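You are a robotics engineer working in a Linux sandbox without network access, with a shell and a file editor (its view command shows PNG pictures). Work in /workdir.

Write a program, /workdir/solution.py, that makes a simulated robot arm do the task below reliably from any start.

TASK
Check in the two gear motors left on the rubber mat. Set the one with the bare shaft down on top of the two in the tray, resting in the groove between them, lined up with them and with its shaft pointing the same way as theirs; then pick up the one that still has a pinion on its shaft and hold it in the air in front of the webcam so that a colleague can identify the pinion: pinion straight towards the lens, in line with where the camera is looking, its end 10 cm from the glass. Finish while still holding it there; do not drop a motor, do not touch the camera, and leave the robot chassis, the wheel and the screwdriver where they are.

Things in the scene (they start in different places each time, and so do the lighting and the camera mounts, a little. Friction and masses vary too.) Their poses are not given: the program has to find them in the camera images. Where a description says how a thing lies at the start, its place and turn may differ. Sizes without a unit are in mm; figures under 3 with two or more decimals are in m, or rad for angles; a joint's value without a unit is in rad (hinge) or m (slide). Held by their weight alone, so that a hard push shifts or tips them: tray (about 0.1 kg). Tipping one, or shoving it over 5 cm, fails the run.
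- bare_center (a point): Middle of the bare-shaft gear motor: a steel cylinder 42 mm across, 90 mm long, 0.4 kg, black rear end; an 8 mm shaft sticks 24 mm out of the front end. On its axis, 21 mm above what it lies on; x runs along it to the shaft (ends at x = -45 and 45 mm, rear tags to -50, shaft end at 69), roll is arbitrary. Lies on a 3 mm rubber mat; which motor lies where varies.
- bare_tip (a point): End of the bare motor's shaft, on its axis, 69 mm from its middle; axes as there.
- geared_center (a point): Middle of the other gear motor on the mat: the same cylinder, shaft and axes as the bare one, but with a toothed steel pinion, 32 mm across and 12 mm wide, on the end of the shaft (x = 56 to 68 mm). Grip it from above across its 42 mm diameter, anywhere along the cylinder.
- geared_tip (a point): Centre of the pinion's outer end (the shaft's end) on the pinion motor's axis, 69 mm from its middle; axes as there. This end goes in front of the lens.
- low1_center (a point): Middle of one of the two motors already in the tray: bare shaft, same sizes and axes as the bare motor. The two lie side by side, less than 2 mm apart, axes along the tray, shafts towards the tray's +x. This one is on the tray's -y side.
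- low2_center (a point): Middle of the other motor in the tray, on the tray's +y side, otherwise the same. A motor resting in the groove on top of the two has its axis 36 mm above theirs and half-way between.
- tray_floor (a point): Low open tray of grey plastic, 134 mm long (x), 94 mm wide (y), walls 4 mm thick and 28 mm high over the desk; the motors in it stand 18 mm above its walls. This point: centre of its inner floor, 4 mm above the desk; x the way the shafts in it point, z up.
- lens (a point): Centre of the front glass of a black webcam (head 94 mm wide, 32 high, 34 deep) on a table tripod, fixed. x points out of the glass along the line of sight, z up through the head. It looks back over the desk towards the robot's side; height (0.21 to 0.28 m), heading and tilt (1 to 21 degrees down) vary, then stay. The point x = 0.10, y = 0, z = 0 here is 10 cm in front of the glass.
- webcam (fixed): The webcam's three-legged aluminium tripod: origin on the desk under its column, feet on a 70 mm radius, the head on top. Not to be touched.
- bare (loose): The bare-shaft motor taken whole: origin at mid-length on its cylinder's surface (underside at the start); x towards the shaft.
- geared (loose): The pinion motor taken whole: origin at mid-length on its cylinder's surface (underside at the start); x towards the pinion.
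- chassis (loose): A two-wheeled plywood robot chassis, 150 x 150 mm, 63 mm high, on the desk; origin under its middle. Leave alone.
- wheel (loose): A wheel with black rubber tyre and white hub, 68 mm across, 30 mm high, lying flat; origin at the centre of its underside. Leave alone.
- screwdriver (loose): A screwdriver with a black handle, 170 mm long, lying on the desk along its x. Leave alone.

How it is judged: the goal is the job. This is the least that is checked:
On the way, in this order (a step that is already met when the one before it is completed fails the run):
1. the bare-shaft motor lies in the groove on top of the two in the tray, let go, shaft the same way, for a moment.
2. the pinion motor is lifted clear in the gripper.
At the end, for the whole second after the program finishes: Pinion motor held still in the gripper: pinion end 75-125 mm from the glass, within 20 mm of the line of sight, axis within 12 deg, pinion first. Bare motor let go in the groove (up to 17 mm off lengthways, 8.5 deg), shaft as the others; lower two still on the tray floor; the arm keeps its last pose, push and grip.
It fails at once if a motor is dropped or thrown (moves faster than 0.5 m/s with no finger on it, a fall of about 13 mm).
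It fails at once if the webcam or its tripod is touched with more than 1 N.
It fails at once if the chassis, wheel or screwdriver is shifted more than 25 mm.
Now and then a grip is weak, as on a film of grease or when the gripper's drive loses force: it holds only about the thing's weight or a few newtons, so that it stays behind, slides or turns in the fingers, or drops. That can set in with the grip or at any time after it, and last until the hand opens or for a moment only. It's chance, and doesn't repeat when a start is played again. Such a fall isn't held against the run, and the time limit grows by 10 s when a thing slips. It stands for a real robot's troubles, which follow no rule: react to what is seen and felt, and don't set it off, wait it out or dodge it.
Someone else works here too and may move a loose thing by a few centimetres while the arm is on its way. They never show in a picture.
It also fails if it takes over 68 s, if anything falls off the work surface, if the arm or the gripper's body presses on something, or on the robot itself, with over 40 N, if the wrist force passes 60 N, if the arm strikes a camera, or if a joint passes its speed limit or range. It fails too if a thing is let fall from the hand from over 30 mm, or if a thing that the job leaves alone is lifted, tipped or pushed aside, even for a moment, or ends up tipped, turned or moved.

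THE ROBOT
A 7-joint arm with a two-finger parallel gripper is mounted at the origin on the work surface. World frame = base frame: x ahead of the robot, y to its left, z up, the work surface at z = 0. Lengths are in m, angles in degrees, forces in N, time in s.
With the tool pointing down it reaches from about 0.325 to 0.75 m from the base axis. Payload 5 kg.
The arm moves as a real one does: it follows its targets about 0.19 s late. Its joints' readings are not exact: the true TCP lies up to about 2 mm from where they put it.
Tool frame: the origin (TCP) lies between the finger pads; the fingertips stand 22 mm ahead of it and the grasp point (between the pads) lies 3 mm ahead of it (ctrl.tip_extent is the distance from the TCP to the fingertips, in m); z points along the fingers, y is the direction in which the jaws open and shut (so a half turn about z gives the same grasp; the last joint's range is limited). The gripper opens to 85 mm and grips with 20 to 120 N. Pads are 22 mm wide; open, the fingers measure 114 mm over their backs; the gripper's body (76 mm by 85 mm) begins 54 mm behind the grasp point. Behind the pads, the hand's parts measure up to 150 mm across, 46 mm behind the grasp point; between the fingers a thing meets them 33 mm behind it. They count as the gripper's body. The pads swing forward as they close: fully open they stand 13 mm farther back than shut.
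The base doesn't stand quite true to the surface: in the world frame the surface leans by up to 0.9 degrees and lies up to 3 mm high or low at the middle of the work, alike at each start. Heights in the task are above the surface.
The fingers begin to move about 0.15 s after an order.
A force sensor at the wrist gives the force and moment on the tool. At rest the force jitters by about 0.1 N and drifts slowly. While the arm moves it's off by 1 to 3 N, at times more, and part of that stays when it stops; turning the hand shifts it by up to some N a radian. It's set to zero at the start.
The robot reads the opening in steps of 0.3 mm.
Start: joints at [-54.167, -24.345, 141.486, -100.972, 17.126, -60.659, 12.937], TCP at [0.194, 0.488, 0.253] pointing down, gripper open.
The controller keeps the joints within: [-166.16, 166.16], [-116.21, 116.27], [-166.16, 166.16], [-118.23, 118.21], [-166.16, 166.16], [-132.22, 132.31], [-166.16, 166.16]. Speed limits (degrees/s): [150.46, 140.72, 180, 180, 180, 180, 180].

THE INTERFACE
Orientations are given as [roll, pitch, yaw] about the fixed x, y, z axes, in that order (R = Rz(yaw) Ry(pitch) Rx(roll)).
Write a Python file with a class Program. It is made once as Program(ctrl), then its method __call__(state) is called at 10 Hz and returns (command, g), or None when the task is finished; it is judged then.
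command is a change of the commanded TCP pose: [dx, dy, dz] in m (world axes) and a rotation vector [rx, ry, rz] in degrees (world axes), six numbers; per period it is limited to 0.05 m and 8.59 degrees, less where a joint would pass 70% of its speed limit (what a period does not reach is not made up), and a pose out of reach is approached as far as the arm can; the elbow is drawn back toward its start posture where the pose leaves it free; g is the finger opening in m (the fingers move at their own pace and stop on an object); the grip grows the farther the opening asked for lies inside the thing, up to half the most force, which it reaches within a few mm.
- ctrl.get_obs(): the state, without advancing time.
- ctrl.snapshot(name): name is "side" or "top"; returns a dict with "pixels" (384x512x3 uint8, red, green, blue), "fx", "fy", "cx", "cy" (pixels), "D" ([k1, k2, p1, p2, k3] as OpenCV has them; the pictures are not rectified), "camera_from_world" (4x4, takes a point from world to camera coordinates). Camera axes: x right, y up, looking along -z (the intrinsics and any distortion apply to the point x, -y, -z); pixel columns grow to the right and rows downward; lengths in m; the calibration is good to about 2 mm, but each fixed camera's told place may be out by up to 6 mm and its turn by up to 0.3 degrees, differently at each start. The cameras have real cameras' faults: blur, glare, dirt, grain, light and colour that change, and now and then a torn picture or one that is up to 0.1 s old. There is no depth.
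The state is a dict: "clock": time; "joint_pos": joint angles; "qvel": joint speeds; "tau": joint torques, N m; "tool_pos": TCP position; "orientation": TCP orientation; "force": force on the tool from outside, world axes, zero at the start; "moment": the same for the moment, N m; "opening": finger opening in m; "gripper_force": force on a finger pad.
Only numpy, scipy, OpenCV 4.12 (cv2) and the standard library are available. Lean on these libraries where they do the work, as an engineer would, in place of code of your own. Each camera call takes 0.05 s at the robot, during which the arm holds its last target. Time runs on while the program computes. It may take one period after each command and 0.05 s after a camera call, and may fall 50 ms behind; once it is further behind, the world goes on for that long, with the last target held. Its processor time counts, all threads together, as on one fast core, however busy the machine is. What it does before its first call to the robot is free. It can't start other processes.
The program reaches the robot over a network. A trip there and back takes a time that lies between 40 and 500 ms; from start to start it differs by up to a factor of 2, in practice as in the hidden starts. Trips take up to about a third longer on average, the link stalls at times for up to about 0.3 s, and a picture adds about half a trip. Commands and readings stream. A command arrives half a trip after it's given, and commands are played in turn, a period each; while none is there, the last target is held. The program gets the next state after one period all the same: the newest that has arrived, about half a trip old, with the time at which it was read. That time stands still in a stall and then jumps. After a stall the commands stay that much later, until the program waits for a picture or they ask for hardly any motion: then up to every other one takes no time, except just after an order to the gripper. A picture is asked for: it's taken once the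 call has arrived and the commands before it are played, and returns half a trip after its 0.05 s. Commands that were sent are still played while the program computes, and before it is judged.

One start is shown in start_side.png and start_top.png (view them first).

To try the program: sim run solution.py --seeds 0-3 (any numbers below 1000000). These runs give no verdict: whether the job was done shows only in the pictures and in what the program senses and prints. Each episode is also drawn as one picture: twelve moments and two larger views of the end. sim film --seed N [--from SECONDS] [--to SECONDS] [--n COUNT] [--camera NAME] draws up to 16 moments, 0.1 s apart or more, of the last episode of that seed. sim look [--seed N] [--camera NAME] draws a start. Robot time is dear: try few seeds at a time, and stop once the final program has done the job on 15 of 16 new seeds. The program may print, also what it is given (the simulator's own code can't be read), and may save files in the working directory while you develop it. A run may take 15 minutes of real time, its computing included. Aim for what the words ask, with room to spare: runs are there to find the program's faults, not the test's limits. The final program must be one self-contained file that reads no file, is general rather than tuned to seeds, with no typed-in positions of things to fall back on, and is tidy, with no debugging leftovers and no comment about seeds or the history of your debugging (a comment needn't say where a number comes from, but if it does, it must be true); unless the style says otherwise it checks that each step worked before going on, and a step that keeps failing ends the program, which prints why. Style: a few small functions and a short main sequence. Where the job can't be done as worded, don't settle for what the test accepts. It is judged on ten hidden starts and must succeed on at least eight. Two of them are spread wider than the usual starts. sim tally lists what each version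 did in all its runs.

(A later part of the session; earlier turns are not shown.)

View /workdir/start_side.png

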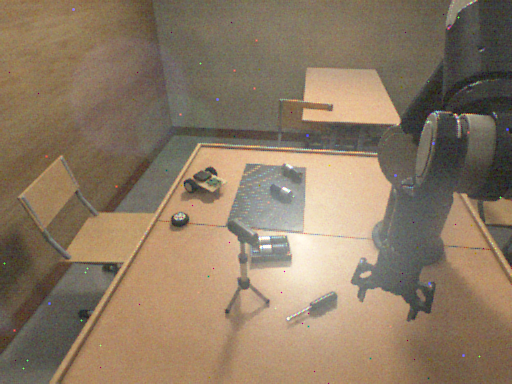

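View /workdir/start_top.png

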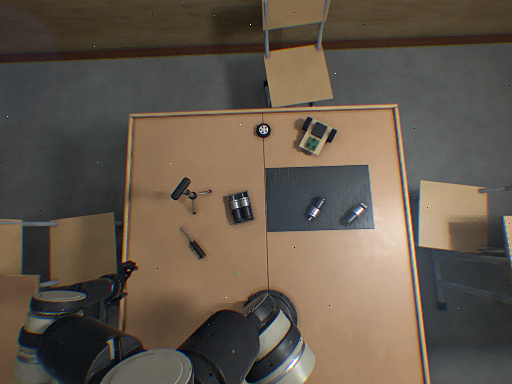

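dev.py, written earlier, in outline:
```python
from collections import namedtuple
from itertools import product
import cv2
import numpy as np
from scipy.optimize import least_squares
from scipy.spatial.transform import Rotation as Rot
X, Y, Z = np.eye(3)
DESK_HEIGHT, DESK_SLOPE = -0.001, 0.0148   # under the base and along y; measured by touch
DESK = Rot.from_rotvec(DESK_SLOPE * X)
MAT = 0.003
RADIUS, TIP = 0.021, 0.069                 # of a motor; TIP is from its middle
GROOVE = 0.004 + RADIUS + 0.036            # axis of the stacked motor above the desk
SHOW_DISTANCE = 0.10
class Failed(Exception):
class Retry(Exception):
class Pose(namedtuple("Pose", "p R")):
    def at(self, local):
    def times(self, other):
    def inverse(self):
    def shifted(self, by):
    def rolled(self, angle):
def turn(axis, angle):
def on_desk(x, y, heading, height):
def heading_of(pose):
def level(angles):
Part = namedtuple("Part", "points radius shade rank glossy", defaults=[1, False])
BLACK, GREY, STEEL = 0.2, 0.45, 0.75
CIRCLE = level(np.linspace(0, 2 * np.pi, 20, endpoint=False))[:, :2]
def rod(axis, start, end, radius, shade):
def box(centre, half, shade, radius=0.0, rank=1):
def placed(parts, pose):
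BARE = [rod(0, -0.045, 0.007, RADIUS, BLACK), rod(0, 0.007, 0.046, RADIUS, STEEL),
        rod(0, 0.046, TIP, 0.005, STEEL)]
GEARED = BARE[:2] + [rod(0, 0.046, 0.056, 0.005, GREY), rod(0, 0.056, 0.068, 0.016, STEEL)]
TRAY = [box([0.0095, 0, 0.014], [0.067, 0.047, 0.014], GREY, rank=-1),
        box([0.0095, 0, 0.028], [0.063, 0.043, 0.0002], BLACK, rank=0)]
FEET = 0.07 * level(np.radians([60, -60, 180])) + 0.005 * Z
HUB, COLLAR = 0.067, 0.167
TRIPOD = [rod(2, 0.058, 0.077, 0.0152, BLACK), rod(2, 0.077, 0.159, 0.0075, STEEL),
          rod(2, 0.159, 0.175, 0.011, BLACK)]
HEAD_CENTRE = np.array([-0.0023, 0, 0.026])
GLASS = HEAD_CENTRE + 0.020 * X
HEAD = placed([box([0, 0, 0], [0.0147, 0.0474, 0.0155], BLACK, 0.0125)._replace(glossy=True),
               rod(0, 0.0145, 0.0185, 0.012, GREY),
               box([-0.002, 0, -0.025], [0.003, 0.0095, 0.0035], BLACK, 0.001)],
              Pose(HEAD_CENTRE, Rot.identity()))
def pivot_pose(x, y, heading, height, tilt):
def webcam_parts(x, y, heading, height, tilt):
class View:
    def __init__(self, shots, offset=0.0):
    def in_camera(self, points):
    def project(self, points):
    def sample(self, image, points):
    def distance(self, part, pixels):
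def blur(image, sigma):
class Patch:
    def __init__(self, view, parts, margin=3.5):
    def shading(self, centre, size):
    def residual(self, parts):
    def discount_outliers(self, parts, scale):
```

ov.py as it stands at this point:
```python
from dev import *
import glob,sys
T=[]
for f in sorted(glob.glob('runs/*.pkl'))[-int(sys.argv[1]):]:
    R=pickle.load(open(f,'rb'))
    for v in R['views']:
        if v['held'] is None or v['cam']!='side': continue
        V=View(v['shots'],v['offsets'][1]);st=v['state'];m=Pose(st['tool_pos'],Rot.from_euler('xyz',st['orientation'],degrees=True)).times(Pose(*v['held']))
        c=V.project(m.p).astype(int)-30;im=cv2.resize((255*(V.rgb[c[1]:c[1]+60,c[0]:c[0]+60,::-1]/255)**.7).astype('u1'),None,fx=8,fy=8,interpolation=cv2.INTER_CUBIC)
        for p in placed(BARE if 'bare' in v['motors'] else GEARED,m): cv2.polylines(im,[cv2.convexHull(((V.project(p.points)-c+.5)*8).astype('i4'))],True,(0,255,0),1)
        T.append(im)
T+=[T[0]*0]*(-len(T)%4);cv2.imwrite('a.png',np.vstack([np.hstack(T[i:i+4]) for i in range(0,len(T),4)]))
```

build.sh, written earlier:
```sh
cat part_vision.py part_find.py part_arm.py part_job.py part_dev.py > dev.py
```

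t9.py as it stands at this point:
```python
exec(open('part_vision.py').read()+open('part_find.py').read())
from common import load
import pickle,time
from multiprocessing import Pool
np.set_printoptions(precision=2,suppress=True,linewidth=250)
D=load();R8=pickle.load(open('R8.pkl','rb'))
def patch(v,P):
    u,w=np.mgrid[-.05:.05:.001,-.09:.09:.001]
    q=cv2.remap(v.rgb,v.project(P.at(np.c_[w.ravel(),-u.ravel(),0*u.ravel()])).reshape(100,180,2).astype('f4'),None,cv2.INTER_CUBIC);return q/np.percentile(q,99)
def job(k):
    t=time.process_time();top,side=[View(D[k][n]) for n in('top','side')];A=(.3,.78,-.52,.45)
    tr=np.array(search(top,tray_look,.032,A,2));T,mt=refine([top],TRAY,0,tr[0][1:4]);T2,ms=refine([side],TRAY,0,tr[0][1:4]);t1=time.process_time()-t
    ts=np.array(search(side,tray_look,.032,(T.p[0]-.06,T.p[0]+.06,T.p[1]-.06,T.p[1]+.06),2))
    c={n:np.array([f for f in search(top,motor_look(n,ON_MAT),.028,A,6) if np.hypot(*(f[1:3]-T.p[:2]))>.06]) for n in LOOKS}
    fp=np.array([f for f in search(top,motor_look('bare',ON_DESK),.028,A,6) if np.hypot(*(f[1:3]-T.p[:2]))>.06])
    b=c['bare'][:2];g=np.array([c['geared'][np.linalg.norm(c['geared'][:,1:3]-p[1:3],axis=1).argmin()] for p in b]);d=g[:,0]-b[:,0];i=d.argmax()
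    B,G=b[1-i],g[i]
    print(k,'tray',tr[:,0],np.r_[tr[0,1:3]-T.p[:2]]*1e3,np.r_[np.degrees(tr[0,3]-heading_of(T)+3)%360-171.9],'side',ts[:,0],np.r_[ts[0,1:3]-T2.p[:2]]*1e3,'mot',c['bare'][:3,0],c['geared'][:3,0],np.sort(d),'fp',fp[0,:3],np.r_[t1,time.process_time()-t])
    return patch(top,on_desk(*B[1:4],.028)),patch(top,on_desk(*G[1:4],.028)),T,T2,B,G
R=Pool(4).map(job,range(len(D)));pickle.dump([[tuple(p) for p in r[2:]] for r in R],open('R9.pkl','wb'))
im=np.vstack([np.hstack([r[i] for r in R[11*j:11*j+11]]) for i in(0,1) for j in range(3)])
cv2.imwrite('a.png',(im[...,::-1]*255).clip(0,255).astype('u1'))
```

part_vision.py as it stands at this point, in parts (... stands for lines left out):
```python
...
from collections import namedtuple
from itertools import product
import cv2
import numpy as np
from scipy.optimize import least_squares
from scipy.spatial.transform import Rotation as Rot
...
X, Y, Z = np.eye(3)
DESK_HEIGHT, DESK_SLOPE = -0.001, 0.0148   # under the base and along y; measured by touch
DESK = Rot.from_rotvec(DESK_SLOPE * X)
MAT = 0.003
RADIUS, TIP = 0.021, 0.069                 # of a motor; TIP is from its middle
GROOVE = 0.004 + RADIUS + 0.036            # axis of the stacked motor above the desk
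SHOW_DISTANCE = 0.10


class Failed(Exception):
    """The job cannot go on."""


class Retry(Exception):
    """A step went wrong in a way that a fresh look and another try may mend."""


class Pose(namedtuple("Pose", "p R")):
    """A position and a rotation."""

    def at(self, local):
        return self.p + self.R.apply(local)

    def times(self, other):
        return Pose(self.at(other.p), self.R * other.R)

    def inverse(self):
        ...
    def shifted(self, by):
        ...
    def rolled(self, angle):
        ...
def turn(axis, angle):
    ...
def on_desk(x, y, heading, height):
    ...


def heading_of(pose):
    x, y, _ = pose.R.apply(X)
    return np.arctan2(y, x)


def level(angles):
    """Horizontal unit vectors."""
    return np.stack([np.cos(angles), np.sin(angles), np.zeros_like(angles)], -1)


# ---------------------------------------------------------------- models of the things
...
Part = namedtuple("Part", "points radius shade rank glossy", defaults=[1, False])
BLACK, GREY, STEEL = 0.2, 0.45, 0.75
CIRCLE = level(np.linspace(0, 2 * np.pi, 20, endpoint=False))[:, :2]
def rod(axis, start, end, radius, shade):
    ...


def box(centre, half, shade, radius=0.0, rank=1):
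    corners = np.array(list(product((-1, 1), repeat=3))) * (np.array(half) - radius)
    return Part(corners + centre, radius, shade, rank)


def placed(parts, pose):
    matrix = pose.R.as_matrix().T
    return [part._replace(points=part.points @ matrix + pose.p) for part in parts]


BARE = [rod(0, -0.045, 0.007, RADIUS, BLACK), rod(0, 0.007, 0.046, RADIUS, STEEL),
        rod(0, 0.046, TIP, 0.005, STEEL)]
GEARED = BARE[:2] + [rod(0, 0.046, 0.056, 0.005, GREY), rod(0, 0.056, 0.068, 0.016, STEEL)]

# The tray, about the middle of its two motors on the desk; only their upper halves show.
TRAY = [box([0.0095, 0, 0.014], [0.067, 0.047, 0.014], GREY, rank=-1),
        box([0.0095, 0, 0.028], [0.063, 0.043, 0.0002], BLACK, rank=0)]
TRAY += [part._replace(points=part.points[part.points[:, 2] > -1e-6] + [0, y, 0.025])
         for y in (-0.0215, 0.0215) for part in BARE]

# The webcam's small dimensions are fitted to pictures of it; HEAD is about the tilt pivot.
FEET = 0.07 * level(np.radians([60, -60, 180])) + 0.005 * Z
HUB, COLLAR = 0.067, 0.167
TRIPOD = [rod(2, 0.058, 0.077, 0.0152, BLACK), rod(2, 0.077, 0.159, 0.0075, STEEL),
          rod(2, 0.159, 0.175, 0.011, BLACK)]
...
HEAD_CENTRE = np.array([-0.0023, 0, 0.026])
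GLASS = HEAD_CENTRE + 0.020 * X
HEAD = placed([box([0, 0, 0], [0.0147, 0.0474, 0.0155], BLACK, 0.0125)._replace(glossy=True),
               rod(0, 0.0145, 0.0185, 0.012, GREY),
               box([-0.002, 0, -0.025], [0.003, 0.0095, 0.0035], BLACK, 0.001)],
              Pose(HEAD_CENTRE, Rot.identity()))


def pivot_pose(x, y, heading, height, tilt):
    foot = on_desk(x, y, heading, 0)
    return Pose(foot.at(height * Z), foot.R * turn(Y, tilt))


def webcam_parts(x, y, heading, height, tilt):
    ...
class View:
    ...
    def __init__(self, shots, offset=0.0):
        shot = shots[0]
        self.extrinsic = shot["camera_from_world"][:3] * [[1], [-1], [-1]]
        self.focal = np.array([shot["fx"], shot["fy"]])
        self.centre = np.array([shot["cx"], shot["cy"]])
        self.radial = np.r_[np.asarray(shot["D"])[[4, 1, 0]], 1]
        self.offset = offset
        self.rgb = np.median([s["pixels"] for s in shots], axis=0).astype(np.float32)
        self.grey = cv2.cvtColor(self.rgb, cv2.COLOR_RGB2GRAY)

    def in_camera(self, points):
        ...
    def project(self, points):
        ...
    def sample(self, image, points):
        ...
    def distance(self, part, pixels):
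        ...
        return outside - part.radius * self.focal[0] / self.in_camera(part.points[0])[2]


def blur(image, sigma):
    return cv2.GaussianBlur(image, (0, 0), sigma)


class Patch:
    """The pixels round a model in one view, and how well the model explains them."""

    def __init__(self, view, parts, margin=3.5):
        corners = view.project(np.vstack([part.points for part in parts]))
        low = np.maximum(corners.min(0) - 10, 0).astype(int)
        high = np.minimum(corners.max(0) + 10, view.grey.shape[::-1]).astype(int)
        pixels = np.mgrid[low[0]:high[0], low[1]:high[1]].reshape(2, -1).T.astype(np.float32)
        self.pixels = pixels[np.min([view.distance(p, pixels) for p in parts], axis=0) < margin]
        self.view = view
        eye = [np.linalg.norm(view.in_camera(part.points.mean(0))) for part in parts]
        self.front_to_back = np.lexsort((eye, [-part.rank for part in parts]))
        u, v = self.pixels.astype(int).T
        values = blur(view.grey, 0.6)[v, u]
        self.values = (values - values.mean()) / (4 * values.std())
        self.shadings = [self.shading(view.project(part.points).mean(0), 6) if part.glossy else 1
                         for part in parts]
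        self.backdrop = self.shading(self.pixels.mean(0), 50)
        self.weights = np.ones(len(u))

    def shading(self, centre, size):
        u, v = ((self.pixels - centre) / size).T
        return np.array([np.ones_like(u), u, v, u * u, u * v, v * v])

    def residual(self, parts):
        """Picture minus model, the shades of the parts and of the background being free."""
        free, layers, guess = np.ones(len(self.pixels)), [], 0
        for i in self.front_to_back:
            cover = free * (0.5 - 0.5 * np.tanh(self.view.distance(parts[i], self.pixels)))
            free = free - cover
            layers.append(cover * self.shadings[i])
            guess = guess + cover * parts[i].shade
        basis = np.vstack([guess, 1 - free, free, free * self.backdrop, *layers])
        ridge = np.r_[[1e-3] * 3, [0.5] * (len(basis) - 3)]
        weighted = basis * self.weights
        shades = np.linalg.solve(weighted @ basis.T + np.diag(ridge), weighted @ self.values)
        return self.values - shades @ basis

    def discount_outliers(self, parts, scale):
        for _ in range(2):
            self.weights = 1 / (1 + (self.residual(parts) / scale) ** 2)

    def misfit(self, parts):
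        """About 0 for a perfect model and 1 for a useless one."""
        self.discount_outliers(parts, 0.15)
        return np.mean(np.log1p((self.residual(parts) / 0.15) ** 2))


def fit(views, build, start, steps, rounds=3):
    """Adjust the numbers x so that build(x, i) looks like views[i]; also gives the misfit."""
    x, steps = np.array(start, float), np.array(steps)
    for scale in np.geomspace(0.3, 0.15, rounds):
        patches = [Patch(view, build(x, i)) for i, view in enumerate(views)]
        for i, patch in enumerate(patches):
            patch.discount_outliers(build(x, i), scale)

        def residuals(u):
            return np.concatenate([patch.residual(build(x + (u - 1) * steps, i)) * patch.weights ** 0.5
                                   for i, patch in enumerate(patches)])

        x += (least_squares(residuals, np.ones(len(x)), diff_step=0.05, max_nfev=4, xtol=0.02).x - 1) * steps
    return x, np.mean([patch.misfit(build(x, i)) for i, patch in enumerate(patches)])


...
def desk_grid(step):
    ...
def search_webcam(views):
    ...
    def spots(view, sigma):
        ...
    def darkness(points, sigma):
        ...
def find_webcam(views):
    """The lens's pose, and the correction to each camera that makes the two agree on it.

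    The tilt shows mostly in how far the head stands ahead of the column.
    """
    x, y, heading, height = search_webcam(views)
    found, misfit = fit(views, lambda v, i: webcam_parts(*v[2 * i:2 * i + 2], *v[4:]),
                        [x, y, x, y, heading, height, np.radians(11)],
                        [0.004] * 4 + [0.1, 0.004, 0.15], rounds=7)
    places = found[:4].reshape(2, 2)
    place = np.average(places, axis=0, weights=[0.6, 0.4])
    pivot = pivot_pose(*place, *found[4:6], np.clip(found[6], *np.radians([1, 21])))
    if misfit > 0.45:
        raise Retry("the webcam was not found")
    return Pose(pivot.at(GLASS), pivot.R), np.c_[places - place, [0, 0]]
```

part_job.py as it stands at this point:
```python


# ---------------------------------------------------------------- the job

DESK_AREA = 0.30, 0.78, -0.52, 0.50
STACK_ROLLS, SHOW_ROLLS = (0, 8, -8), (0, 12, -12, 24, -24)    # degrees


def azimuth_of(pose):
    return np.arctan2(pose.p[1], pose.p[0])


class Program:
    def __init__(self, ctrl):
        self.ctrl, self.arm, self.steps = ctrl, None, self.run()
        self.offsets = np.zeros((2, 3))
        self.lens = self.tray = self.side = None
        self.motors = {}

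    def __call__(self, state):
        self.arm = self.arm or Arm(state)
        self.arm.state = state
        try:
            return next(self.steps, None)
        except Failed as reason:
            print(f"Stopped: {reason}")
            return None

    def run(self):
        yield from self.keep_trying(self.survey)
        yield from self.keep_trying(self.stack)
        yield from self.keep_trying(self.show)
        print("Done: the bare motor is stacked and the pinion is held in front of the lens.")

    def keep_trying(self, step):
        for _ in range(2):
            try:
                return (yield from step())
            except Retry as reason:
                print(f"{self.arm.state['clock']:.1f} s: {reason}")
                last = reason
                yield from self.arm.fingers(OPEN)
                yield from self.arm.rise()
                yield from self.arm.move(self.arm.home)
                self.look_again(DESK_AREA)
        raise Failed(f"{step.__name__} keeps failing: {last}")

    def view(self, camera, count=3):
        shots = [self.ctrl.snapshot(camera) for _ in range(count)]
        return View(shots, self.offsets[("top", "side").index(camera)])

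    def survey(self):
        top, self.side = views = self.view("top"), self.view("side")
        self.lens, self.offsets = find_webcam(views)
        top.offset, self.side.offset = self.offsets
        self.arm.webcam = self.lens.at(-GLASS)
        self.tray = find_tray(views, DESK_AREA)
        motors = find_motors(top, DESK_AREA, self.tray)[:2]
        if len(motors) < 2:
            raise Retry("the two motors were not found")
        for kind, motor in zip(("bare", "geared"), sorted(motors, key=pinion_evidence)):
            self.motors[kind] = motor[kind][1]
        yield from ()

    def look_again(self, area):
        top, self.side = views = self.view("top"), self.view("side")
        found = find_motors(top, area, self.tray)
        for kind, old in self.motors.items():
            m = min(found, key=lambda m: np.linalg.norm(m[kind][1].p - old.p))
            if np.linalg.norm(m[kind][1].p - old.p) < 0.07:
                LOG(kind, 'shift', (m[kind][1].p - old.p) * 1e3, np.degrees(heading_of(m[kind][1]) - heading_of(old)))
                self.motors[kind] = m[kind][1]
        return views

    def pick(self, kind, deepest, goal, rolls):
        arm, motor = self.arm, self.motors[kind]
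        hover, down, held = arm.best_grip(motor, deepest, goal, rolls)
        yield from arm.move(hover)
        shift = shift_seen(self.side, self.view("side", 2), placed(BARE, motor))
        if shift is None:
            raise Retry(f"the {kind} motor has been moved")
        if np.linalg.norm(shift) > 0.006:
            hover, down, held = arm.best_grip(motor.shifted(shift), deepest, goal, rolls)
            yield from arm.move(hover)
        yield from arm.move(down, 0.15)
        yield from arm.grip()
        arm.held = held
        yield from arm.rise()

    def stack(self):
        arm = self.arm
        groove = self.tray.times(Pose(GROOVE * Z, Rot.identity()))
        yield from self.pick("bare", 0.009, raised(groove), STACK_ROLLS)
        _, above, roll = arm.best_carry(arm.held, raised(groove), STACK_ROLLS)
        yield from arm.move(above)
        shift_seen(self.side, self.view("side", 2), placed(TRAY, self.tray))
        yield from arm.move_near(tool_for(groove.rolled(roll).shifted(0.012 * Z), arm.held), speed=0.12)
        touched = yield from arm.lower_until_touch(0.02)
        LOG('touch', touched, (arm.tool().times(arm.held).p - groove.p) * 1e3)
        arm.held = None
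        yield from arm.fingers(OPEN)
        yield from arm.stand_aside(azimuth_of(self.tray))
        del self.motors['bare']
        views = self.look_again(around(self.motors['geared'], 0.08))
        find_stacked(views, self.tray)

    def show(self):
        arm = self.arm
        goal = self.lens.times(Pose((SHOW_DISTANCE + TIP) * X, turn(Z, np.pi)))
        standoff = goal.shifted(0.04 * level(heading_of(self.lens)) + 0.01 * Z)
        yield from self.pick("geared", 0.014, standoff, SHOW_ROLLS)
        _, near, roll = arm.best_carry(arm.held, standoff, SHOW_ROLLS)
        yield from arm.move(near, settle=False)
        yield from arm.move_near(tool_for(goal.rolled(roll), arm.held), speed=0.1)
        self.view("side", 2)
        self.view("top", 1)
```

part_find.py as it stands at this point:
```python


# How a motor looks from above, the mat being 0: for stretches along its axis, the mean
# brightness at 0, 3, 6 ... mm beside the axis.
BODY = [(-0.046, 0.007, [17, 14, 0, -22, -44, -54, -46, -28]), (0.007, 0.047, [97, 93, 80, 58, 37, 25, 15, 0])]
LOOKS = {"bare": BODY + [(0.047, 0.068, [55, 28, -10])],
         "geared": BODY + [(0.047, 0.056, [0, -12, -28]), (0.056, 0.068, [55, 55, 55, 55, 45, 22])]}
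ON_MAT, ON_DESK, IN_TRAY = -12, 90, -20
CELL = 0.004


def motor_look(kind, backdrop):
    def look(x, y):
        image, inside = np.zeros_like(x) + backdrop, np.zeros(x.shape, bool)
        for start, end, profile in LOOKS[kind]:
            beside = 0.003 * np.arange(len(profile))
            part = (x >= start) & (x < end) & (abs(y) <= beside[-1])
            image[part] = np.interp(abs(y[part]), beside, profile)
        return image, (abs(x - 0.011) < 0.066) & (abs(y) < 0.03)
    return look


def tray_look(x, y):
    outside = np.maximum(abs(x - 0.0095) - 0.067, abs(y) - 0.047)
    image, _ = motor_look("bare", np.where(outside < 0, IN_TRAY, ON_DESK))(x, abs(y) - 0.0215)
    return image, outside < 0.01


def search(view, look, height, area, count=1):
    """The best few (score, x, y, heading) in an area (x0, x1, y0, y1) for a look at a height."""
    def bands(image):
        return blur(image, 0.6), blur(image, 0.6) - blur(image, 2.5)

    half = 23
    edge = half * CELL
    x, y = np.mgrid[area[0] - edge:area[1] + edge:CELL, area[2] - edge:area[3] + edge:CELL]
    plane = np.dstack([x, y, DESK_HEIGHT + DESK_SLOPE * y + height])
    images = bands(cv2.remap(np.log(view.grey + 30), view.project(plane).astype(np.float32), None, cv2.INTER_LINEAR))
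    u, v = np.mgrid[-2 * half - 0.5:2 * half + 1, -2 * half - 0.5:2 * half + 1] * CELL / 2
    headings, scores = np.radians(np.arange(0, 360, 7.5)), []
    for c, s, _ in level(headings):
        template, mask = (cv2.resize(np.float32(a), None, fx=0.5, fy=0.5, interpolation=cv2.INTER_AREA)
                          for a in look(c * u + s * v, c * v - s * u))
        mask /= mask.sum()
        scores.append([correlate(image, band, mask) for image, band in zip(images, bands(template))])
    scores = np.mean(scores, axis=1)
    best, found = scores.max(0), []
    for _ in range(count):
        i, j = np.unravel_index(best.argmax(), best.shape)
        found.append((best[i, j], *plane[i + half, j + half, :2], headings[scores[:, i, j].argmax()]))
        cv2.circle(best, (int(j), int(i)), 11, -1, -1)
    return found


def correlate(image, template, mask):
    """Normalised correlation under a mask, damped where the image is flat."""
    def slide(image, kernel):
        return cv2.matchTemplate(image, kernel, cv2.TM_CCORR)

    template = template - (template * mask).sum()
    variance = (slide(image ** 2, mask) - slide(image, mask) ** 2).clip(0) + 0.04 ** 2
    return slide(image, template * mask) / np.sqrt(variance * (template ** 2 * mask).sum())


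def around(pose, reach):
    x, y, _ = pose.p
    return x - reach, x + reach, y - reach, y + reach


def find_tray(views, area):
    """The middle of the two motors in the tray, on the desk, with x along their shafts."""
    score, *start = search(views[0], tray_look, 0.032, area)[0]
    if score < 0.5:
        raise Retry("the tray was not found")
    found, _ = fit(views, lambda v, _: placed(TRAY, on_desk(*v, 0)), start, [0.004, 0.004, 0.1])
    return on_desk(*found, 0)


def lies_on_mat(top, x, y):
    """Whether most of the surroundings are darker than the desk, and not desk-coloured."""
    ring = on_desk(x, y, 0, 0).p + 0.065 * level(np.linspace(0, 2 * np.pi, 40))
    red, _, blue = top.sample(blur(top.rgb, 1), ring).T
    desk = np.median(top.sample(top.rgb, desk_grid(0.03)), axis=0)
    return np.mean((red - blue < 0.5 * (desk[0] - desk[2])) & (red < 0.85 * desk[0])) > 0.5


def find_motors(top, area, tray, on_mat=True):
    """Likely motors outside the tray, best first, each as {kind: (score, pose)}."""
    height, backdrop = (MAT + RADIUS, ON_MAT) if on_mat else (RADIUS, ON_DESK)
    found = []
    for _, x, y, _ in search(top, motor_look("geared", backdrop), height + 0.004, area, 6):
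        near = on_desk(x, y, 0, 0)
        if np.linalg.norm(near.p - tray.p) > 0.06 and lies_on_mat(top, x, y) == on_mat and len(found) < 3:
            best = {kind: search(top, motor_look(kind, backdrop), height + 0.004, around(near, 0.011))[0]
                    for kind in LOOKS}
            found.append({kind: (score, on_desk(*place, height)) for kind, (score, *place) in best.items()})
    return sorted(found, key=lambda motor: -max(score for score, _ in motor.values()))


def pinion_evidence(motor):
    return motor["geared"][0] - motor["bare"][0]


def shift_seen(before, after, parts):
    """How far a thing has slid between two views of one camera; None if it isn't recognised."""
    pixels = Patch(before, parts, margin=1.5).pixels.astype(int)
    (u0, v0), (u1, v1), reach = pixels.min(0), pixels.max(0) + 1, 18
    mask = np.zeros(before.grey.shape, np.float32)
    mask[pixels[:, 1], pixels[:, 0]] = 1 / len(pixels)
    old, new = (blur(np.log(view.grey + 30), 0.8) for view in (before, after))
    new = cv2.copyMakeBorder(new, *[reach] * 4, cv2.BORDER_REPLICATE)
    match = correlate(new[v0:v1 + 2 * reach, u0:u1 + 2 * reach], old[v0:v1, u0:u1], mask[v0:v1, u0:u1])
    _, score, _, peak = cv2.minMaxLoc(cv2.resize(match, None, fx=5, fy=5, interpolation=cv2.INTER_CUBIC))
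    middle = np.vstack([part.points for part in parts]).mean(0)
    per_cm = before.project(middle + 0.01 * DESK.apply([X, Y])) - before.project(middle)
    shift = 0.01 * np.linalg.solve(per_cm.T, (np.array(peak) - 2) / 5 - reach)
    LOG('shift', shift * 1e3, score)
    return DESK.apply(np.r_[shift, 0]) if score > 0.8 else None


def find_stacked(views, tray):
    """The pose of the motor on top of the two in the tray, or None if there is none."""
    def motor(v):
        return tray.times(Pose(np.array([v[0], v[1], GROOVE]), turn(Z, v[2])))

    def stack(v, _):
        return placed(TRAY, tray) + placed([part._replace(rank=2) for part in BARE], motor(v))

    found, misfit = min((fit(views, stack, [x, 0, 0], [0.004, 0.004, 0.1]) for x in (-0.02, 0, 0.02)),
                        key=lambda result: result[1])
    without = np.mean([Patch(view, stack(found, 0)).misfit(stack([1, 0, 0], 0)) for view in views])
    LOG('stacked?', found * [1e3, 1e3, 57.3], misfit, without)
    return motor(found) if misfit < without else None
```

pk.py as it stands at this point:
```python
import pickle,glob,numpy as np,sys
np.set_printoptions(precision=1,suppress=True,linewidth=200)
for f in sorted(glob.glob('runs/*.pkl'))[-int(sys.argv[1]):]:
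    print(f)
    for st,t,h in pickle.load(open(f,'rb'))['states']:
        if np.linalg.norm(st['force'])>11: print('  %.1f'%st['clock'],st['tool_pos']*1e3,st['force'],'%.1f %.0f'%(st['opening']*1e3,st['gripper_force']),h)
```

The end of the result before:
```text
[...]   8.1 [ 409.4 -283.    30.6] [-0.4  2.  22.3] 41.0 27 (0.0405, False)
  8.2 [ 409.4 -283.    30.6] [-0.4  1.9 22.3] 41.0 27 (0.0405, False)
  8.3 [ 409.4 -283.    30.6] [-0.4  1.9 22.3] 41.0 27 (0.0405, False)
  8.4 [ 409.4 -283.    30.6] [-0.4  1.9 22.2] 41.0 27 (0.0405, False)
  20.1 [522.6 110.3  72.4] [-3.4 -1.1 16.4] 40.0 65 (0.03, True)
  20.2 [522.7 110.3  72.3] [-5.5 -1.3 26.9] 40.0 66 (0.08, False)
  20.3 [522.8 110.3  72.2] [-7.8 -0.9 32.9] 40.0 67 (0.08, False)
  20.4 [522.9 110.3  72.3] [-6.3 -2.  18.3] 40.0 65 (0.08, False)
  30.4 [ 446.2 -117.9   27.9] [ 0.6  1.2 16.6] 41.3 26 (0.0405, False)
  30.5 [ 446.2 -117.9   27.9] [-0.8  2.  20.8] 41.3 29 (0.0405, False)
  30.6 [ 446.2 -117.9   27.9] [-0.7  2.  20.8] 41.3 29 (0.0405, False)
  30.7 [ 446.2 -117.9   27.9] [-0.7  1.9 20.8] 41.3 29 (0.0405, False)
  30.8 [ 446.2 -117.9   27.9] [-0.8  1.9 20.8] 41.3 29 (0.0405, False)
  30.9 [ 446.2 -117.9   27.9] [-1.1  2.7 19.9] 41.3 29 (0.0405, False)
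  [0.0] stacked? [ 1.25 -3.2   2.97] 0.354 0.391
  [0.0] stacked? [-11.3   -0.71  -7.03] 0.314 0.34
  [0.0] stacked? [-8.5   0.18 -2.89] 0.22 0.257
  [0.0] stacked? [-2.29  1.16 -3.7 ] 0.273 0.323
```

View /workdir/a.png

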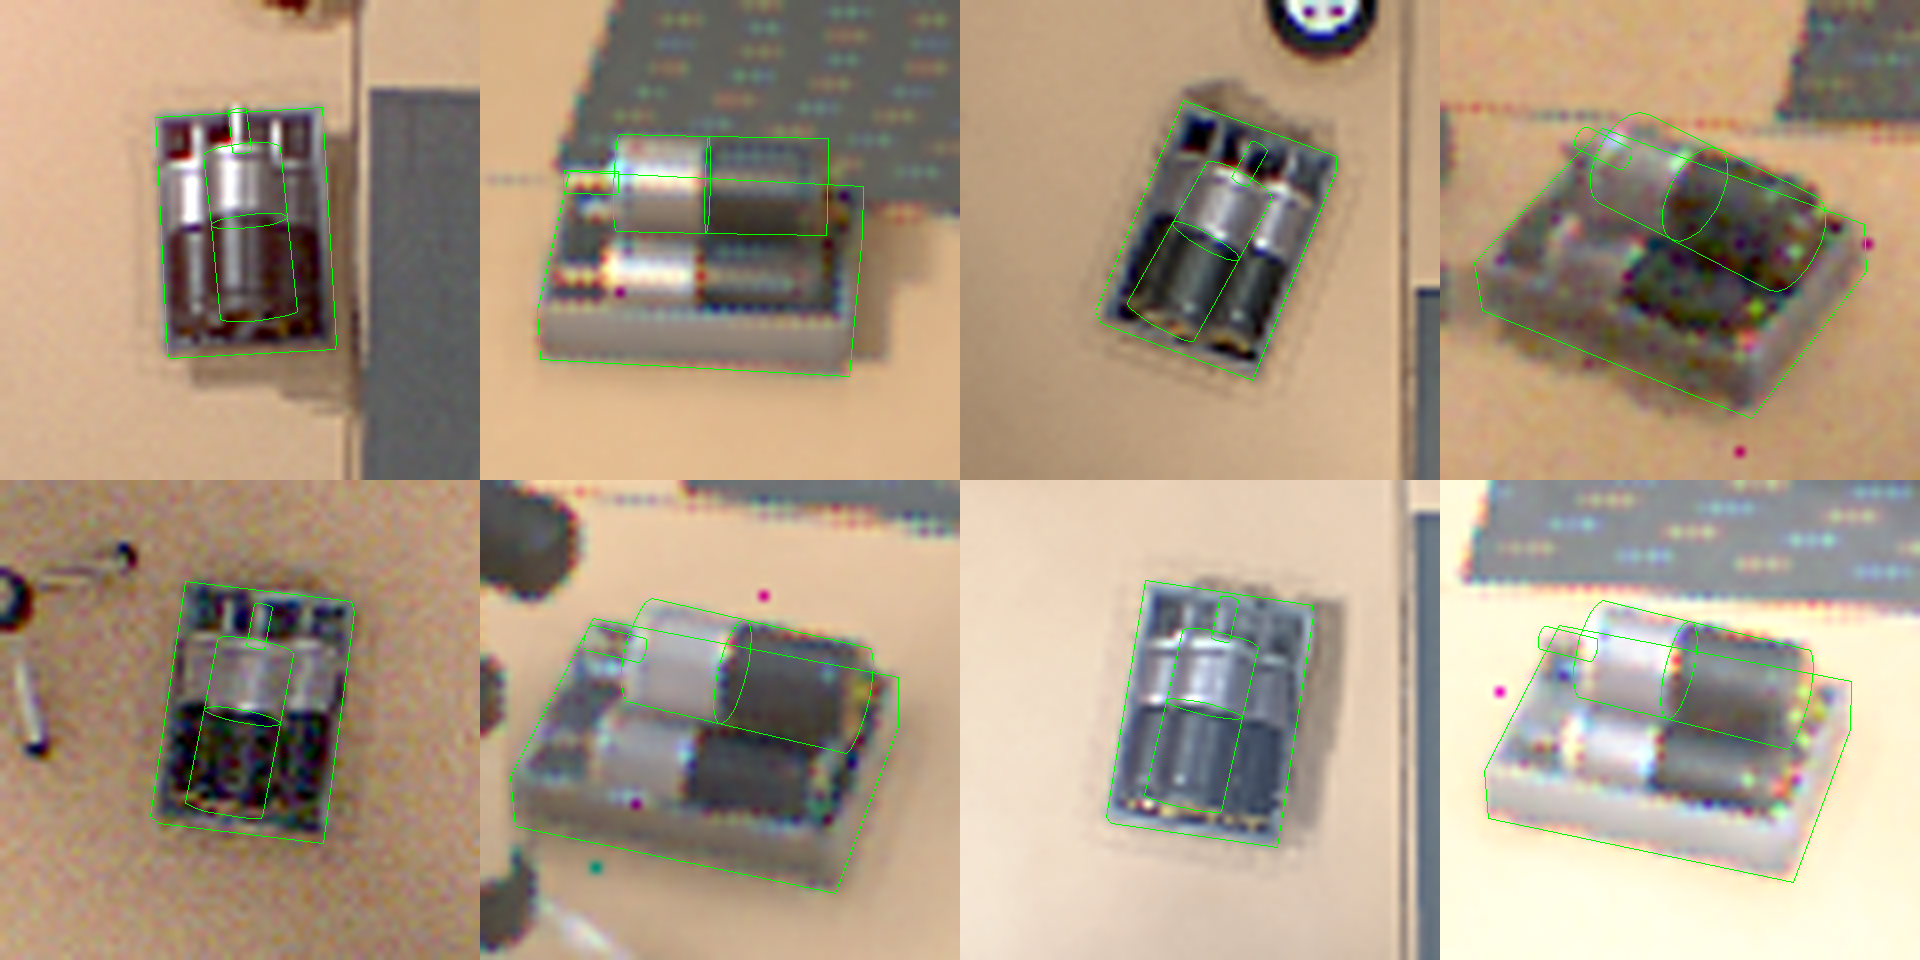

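```bash
cd /workdir; python3 - <<'E'
s=open('part_vision.py').read()
s=s.replace('''class Failed(Exception):
    """The job cannot go on."""


class Retry(Exception):
    """A step went wrong in a way that a fresh look and another try may mend."""
''','''class Retry(Exception):
    """A step went wrong in a way that another try may mend."""


class Lost(Retry):
    """Things are not where they were thought to be: look before trying again."""
''')
s=s.replace('raise Retry("the webcam','raise Lost("the webcam')
s=s.replace("def __init__(self, view, parts, margin=3.5):","def __init__(self, view, parts, margin=3.5, behind=None):")
s=s.replace('''in one view, and how well the model explains them."""''','''in one view, and how well the model explains them.

    The background is taken to be smooth, or to be like an earlier view, behind.
    """''')
s=s.replace("""        self.weights = np.ones""","""        if behind is not None:
            self.backdrop = np.vstack([self.backdrop, blur(behind.grey, 0.6)[v, u] / values.std()])
        self.weights = np.ones""")
s=s.replace("rounds=3):","rounds=3, **patch_options):").replace("Patch(view, build(x, i)) for","Patch(view, build(x, i), **patch_options) for")
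s=s.replace('''def pivot_pose''','''# The hand round a held motor, in the tool's frame.
FINGERS = [Part(np.vstack([box([0, side * 0.026, 0.002], [0.011, 0.005, 0.018], 0).points,
                           box([0, side * 0.032, -0.025], [0.013, 0.011, 0.001], 0).points]), 0, BLACK)
           for side in (-1, 1)]
KNUCKLES = box([0, 0, -0.05], [0.019, 0.058, 0.022], BLACK, 0.008, rank=2)


def pivot_pose''')
s=s.replace('''def placed(''','''def ranked(parts, rank):
    return [part._replace(rank=rank) for part in parts]


def points_of(parts):
    return np.vstack([part.points for part in parts])


def placed(''').replace("np.vstack([part.points for part in parts]))\n        low","points_of(parts))\n        low")
s=s.replace("def level(","def azimuth_of(pose):\n    return np.arctan2(pose.p[1], pose.p[0])\n\n\ndef level(")
s=s.replace("# The tray, about",'MOTORS = {"bare": BARE, "geared": GEARED}\n\n# The tray, about').replace("STEEL)]\n\nMOTORS","STEEL)]\nMOTORS")
open('part_vision.py','w').write(s)

s=open('part_find.py').read()
s=s.replace("np.vstack([part.points for part in parts])","points_of(parts)")
a=s.index('def find_tray');b=s.index('def pinion_evidence');c=s.index('def find_stacked')
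s=s[:a]+'''def find_tray(views, area):
    """The middle of the tray's two motors on the desk, and how far along them a third lies.

    The pose's x runs along the shafts.  The distance is None if the groove is empty.
    """
    def stack(v, _):
        return placed(TRAY + ranked(placed(BARE, Pose(v[3] * X + GROOVE * Z, Rot.identity())), 2), on_desk(*v[:3], 0))

    score, *start = search(views[0], tray_look, 0.032, area)[0]
    if score < 0.4:
        raise Lost("the tray was not found")
    steps = [0.004, 0.004, 0.1, 0.004]
    empty, _ = fit(views, lambda v, _: placed(TRAY, on_desk(*v, 0)), start, steps[:3])
    full, misfit = min((fit(views, stack, [*empty, along], steps) for along in (-0.012, 0.012)),
                       key=lambda result: result[1])
    without = np.mean([Patch(view, stack(full, 0)).misfit(stack([*empty, 1], 0)) for view in views])
    LOG('tray', score, 'along', full[3] * 1e3, misfit, without, misfit / without)
    if misfit < 0.97 * without:
        return on_desk(*full[:3], 0), full[3]
    return on_desk(*empty, 0), None


def mat_share(top, pose):
    """How much of a place's surroundings is darker than the desk and not of its colour."""
    red, _, blue = top.sample(blur(top.rgb, 1), pose.p + 0.05 * level(np.linspace(0, 2 * np.pi, 40))).T
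    desk = np.median(top.sample(top.rgb, desk_grid(0.03)), axis=0)
    return np.mean((red - blue < 0.4 * (desk[0] - desk[2])) & (red < 0.85 * desk[0]))


def find_motors(top, on_mat, plausible):
    """Likely motors on the mat or on the bare desk, best first, each as {kind: (score, pose)}."""
    height, backdrop = (MAT + RADIUS, ON_MAT) if on_mat else (RADIUS, ON_DESK)
    found = []
    for score, *place in search(top, motor_look("geared", backdrop), height + 0.004, DESK_AREA, 8):
        pose = on_desk(*place, height)
        share = mat_share(top, pose)
        if score > 0.55 and (share > 0.35 if on_mat else share < 0.6) and len(found) < 3 and plausible(pose):
            best = {kind: search(top, motor_look(kind, backdrop), height + 0.004, around(pose, 0.01))[0]
                    for kind in LOOKS}
            found.append({kind: (score, on_desk(*place, height)) for kind, (score, *place) in best.items()})
            LOG('cand', on_mat, pose.p, share, np.array([b[0] for b in best.values()]))
    return sorted(found, key=likeness, reverse=True)


def likeness(motor):
    return max(score for score, _ in motor.values())


'''+s[b:c]+'''def slip_seen(side, behind, kind, tool, held):
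    """How a held motor lies against where it should: along, up, and turned about the jaws' axis."""
    motor = tool.times(held)
    near, far = sorted(placed(FINGERS, tool), key=lambda part: side.in_camera(part.points.mean(0))[2])
    hand = ranked([near], 2) + ranked([far], 0) + placed([KNUCKLES], tool)

    def parts(v, _):
        return hand + placed(MOTORS[kind], motor.times(Pose(v[0] * X + v[1] * Z, turn(Y, v[2]))))

    starts = [(along, 0, angle) for along in (-0.012, 0, 0.012) for angle in np.radians(np.arange(-45, 46, 7.5))]
    patch = Patch(side, [part for v in starts[::3] for part in parts(v, 0)], 1.5, behind)
    patch = Patch(side, parts((0, 0, 0), 0), 9, behind)
    start = min(starts, key=lambda v: patch.misfit(parts(v, 0)))
    found, misfit = fit([side], parts, start, [0.004, 0.004, 0.1], behind=behind)
    LOG('slip', np.array(start) * [1e3, 1e3, 57.3], found * [1e3, 1e3, 57.3], misfit)
    return found
'''
s=s.replace("    patch = Patch(side, [part for v in starts[::3] for part in parts(v, 0)], 1.5, behind)\n","")
s=s.replace("CELL = 0.004","CELL = 0.004\nDESK_AREA = 0.30, 0.78, -0.52, 0.50")
open('part_find.py','w').write(s)
E
sh build.sh; cat > t12.py <<'E'
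from dev import *
import dev,glob,sys
from multiprocessing import Pool
def job(f):
    out=[];dev.LOG=lambda *a:out.append([np.round(x,3) if not isinstance(x,str) else x for x in a])
    R=pickle.load(open(f,'rb'));ref=None;txt=f
    for i,v in enumerate(R['views']):
        if v['cam']=='side' and R['views'][i-1]['cam']=='top' and v['held'] is None:
            ref=v;off=R['views'][2]['offsets'];Vs=[View(R['views'][i-1+k]['shots'],off[k]) for k in(0,1)]
            t=time.process_time();find_tray(Vs,around(Pose(*R['views'][2]['tray']),.08));txt+='\n %s %.2f'%(out[-1],time.process_time()-t)
        if v['held'] is None or v['cam']!='side': continue
        V=View(v['shots'],v['offsets'][1]);B=View(ref['shots']);st=v['state'];tool=Pose(st['tool_pos'],Rot.from_euler('xyz',st['orientation'],degrees=True))
        kind='bare' if 'bare' in v['motors'] else 'geared';txt+='\n  '+kind
        for a in(0,-12,25):
            t=time.process_time();r=slip_seen(V,B,kind,tool,Pose(*v['held']).times(Pose(0*X,turn(Y,np.radians(-a)))));txt+=' %d: %s %.2f'%(a,r*[1e3,1e3,57.3],out[-1][-1])
        txt+=' t%.2f'%(time.process_time()-t)
    print(txt)
Pool(4).map(job,sorted(glob.glob('runs/*.pkl'))[-int(sys.argv[1]):])
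E
export OMP_NUM_THREADS=1 OPENBLAS_NUM_THREADS=1; python3 t12.py 4 | sed 's/np.float64//g'
```

```text
runs/r_1799220396.946_15.pkl
 ['tray', np.float32(0.74), 'along', (-9.623), (0.366), (0.301), (1.215)] 0.66
  bare 0: [ 6.88 -2.7  45.56] 0.44 -12: [ 9.14  3.12 42.72] 0.44 25: [ 1.62  0.5  26.68] 0.42 t0.16
 ['tray', np.float32(0.55), 'along', (-2.518), (0.281), (0.308), (0.91)] 0.62
  geared 0: [ 1.81 -0.8  -1.61] 0.43 -12: [  1.94  -0.42 -13.62] 0.43 25: [ 1.3  -1.51 23.35] 0.43 t0.20
runs/r_1799220396.574_98.pkl
 ['tray', np.float32(0.785), 'along', (-12.698), (0.41), (0.354), (1.159)] 0.65
  bare 0: [-1.55  1.41 -2.43] 0.31 -12: [ -1.79   1.08 -14.51] 0.31 25: [-0.86  1.97 22.54] 0.31 t0.16
 ['tray', np.float32(0.63), 'along', (-10.631), (0.313), (0.325), (0.964)] 0.65
  geared 0: [-6.84 -2.99 -0.14] 0.36 -12: [ -6.07  -4.32 -12.12] 0.36 25: [-7.57  0.01 24.65] 0.36 t0.21
runs/r_1799220396.757_541.pkl
 ['tray', np.float32(0.744), 'along', (-9.048), (0.316), (0.257), (1.232)] 0.69
  bare 0: [-4.71  2.21  4.7 ] 0.32 -12: [-5.87  1.16 -7.53] 0.32 25: [-3.39  4.09 29.62] 0.32 t0.17
 ['tray', np.float32(0.652), 'along', (-8.259), (0.22), (0.244), (0.901)] 0.64
  geared 0: [21.32 19.92 41.66] 0.32 -12: [15.87 21.72 27.23] 0.33 25: [-10.25 -16.   -37.12] 0.38 t0.21
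runs/r_1799220396.554_166.pkl
 ['tray', np.float32(0.689), 'along', (-5.1), (0.386), (0.386), (0.999)] 0.68
  bare 0: [-0.31  7.76 -3.44] 0.28 -12: [ -1.92   7.63 -15.6 ] 0.28 25: [ 3.03  7.23 21.44] 0.28 t0.17
 ['tray', np.float32(0.465), 'along', (1.795), (0.357), (0.39), (0.914)] 0.65
  geared 0: [-3.64  1.56 -1.79] 0.48 -12: [ -3.9    0.82 -13.74] 0.48 25: [-2.66  3.02 23.29] 0.48 t0.22
```

```bash
cd /workdir; python3 - <<'E'
s=open('part_vision.py').read()
a=s.index("        values = blur(view.grey, 0.6)[v, u]");b=s.index("    def shading(")
s=s[:a]+'''        values = view.channels[v, u] * [1, colour]
        self.values = (values - values.mean(0)) / (4 * values[:, 0].std())
        self.shadings = [self.shading(view.project(part.points).mean(0), 6) if part.glossy else 1
                         for part in parts]
        self.backdrop = self.shading(self.pixels.mean(0), 50)
        if behind is not None:
            self.backdrop = np.vstack([self.backdrop, behind.channels[v, u].T / values[:, 0].std()])
        self.weights = np.ones(len(u))

'''+s[b:]
s=s.replace("margin=3.5, behind=None","margin=3.5, behind=None, colour=COLOUR").replace("class Patch:","COLOUR=1.5\nclass Patch:")
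s=s.replace("cv2.COLOR_RGB2GRAY)\n","cv2.COLOR_RGB2GRAY)\n        self.channels = np.dstack([blur(self.grey, 0.6), blur(self.rgb[..., 0] - self.rgb[..., 2], 0.9)])\n")
s=s.replace("return self.values - shades @ basis","return self.values - basis.T @ shades")
s=s.replace("(self.residual(parts) / scale) ** 2)","((self.residual(parts) / scale) ** 2).sum(1))").replace("np.log1p((self.residual(parts) / 0.15) ** 2)","np.log1p(((self.residual(parts) / 0.15) ** 2).sum(1))")
s=s.replace("""np.concatenate([patch.residual(build(x + (u - 1) * steps, i)) * patch.weights ** 0.5
                                   for i, patch in enumerate(patches)])""","""np.hstack([patch.residual(build(x + (u - 1) * steps, i)).T * patch.weights ** 0.5
                              for i, patch in enumerate(patches)]).ravel()""")
s=s.replace("rounds=7)","rounds=7, colour=0)")
open('part_vision.py','w').write(s)
E
sh build.sh; export OMP_NUM_THREADS=1 OPENBLAS_NUM_THREADS=1; python3 t12.py 4 | sed 's/np.float64//g'
cat > ov.py <<'E'
from dev import *
import glob,sys
T=[]
for f in sorted(glob.glob('runs/*.pkl'))[-int(sys.argv[1]):]:
    R=pickle.load(open(f,'rb'))
    for i,v in enumerate(R['views']):
        if v['cam']=='side' and R['views'][i-1]['cam']=='top' and v['held'] is None: B=View(v['shots'])
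        if v['held'] is None or v['cam']!='side': continue
        V=View(v['shots'],v['offsets'][1]);st=v['state'];tool=Pose(st['tool_pos'],Rot.from_euler('xyz',st['orientation'],degrees=True));m=tool.times(Pose(*v['held']))
        kind='bare' if 'bare' in v['motors'] else 'geared'
        r=slip_seen(V,B,kind,tool,Pose(*v['held']));m=m.times(Pose(r[0]*X+r[1]*Z,turn(Y,r[2])))
        c=V.project(m.p).astype(int)-[35,42];im=cv2.resize((255*(V.rgb[c[1]:c[1]+70,c[0]:c[0]+70,::-1]/255)**.7).astype('u1'),None,fx=7,fy=7,interpolation=cv2.INTER_CUBIC)
        for col,ps in(((0,255,0),placed(MOTORS[kind],m)),((255,0,255),placed(FINGERS+[KNUCKLES],tool))):
          for p in ps: cv2.polylines(im,[cv2.convexHull(((V.project(p.points)-c+.5)*7).astype('i4'))],True,col,1)
        T.append(im)
T+=[T[0]*0]*(-len(T)%4);cv2.imwrite('a.png',np.vstack([np.hstack(T[i:i+4]) for i in range(0,len(T),4)]))
E
python3 ov.py 4
```

View /workdir/a.png

```text
runs/r_1799220396.946_15.pkl
 ['tray', np.float32(0.74), 'along', (-10.215), (0.568), (0.492), (1.155)] 0.55
  bare 0: [-1.63  1.79  2.02] 0.75 -12: [ 7.85  4.98 47.04] 0.78 25: [-1.2   3.23 27.64] 0.76 t0.17
 ['tray', np.float32(0.55), 'along', (-2.379), (0.449), (0.504), (0.891)] 0.63
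  geared 0: [-0.53 -0.27 -1.69] 0.71 -12: [ -0.51  -0.99 -14.5 ] 0.71 25: [23.15  8.76 60.64] 0.71 t0.22
runs/r_1799220396.757_541.pkl
 ['tray', np.float32(0.744), 'along', (-9.684), (0.499), (0.416), (1.199)] 0.69
  bare 0: [-5.15  3.11  2.92] 0.49 -12: [-7.59  1.84 -9.35] 0.49 25: [-3.44  5.07 27.88] 0.49 t0.19
 ['tray', np.float32(0.652), 'along', (-9.116), (0.389), (0.454), (0.856)] 0.61
  geared 0: [10.35  3.5  20.75] 0.52 -12: [9.43 4.49 7.25] 0.52 25: [-15.1   -2.13  19.1 ] 0.57 t0.20
runs/r_1799220396.554_166.pkl
 ['tray', np.float32(0.689), 'along', (18.953), (0.597), (0.613), (0.974)] 0.73
  bare 0: [-1.04  6.55 -1.78] 0.41 -12: [ -2.28   6.09 -13.5 ] 0.41 25: [ 1.82  6.22 23.53] 0.41 t0.17
 ['tray', np.float32(0.465), 'along', (3.527), (0.53), (0.566), (0.937)] 0.56
  geared 0: [-1.19  1.01 -5.11] 0.78 -12: [ -1.45   0.52 -17.08] 0.77 25: [-0.92  1.36 20.02] 0.77 t0.23
runs/r_1799220396.574_98.pkl
 ['tray', np.float32(0.785), 'along', (-11.621), (0.595), (0.516), (1.152)] 0.63
  bare 0: [ 1.99  4.68 -8.32] 0.54 -12: [  0.79   5.35 -21.22] 0.54 25: [ 3.82  3.76 15.9 ] 0.54 t0.22
 ['tray', np.float32(0.63), 'along', (-9.71), (0.472), (0.497), (0.948)] 0.63
  geared 0: [-5.48  4.07  5.88] 0.69 -12: [-6.1   2.12 -6.77] 0.69 25: [16.15  4.07 52.16] 0.65 t0.26
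  [0.0] slip [ 0.   0.  -7.5] [-1.04  6.55 -1.78] 0.414
  [0.0] slip [ 0.   0.  -7.5] [-1.19  1.01 -5.11] 0.775
  [0.0] slip [0. 0. 0.] [ 1.99  4.68 -8.32] 0.542
  [0.0] slip [-12.   0.   0.] [-5.48  4.07  5.88] 0.685
  [0.0] slip [0.  0.  7.5] [-5.15  3.11  2.92] 0.487
  [0.0] slip [12.  0. 15.] [10.35  3.5  20.75] 0.519
  [0.0] slip [0. 0. 0.] [-1.63  1.79  2.02] 0.753
  [0.0] slip [0. 0. 0.] [-0.53 -0.27 -1.69] 0.713
```

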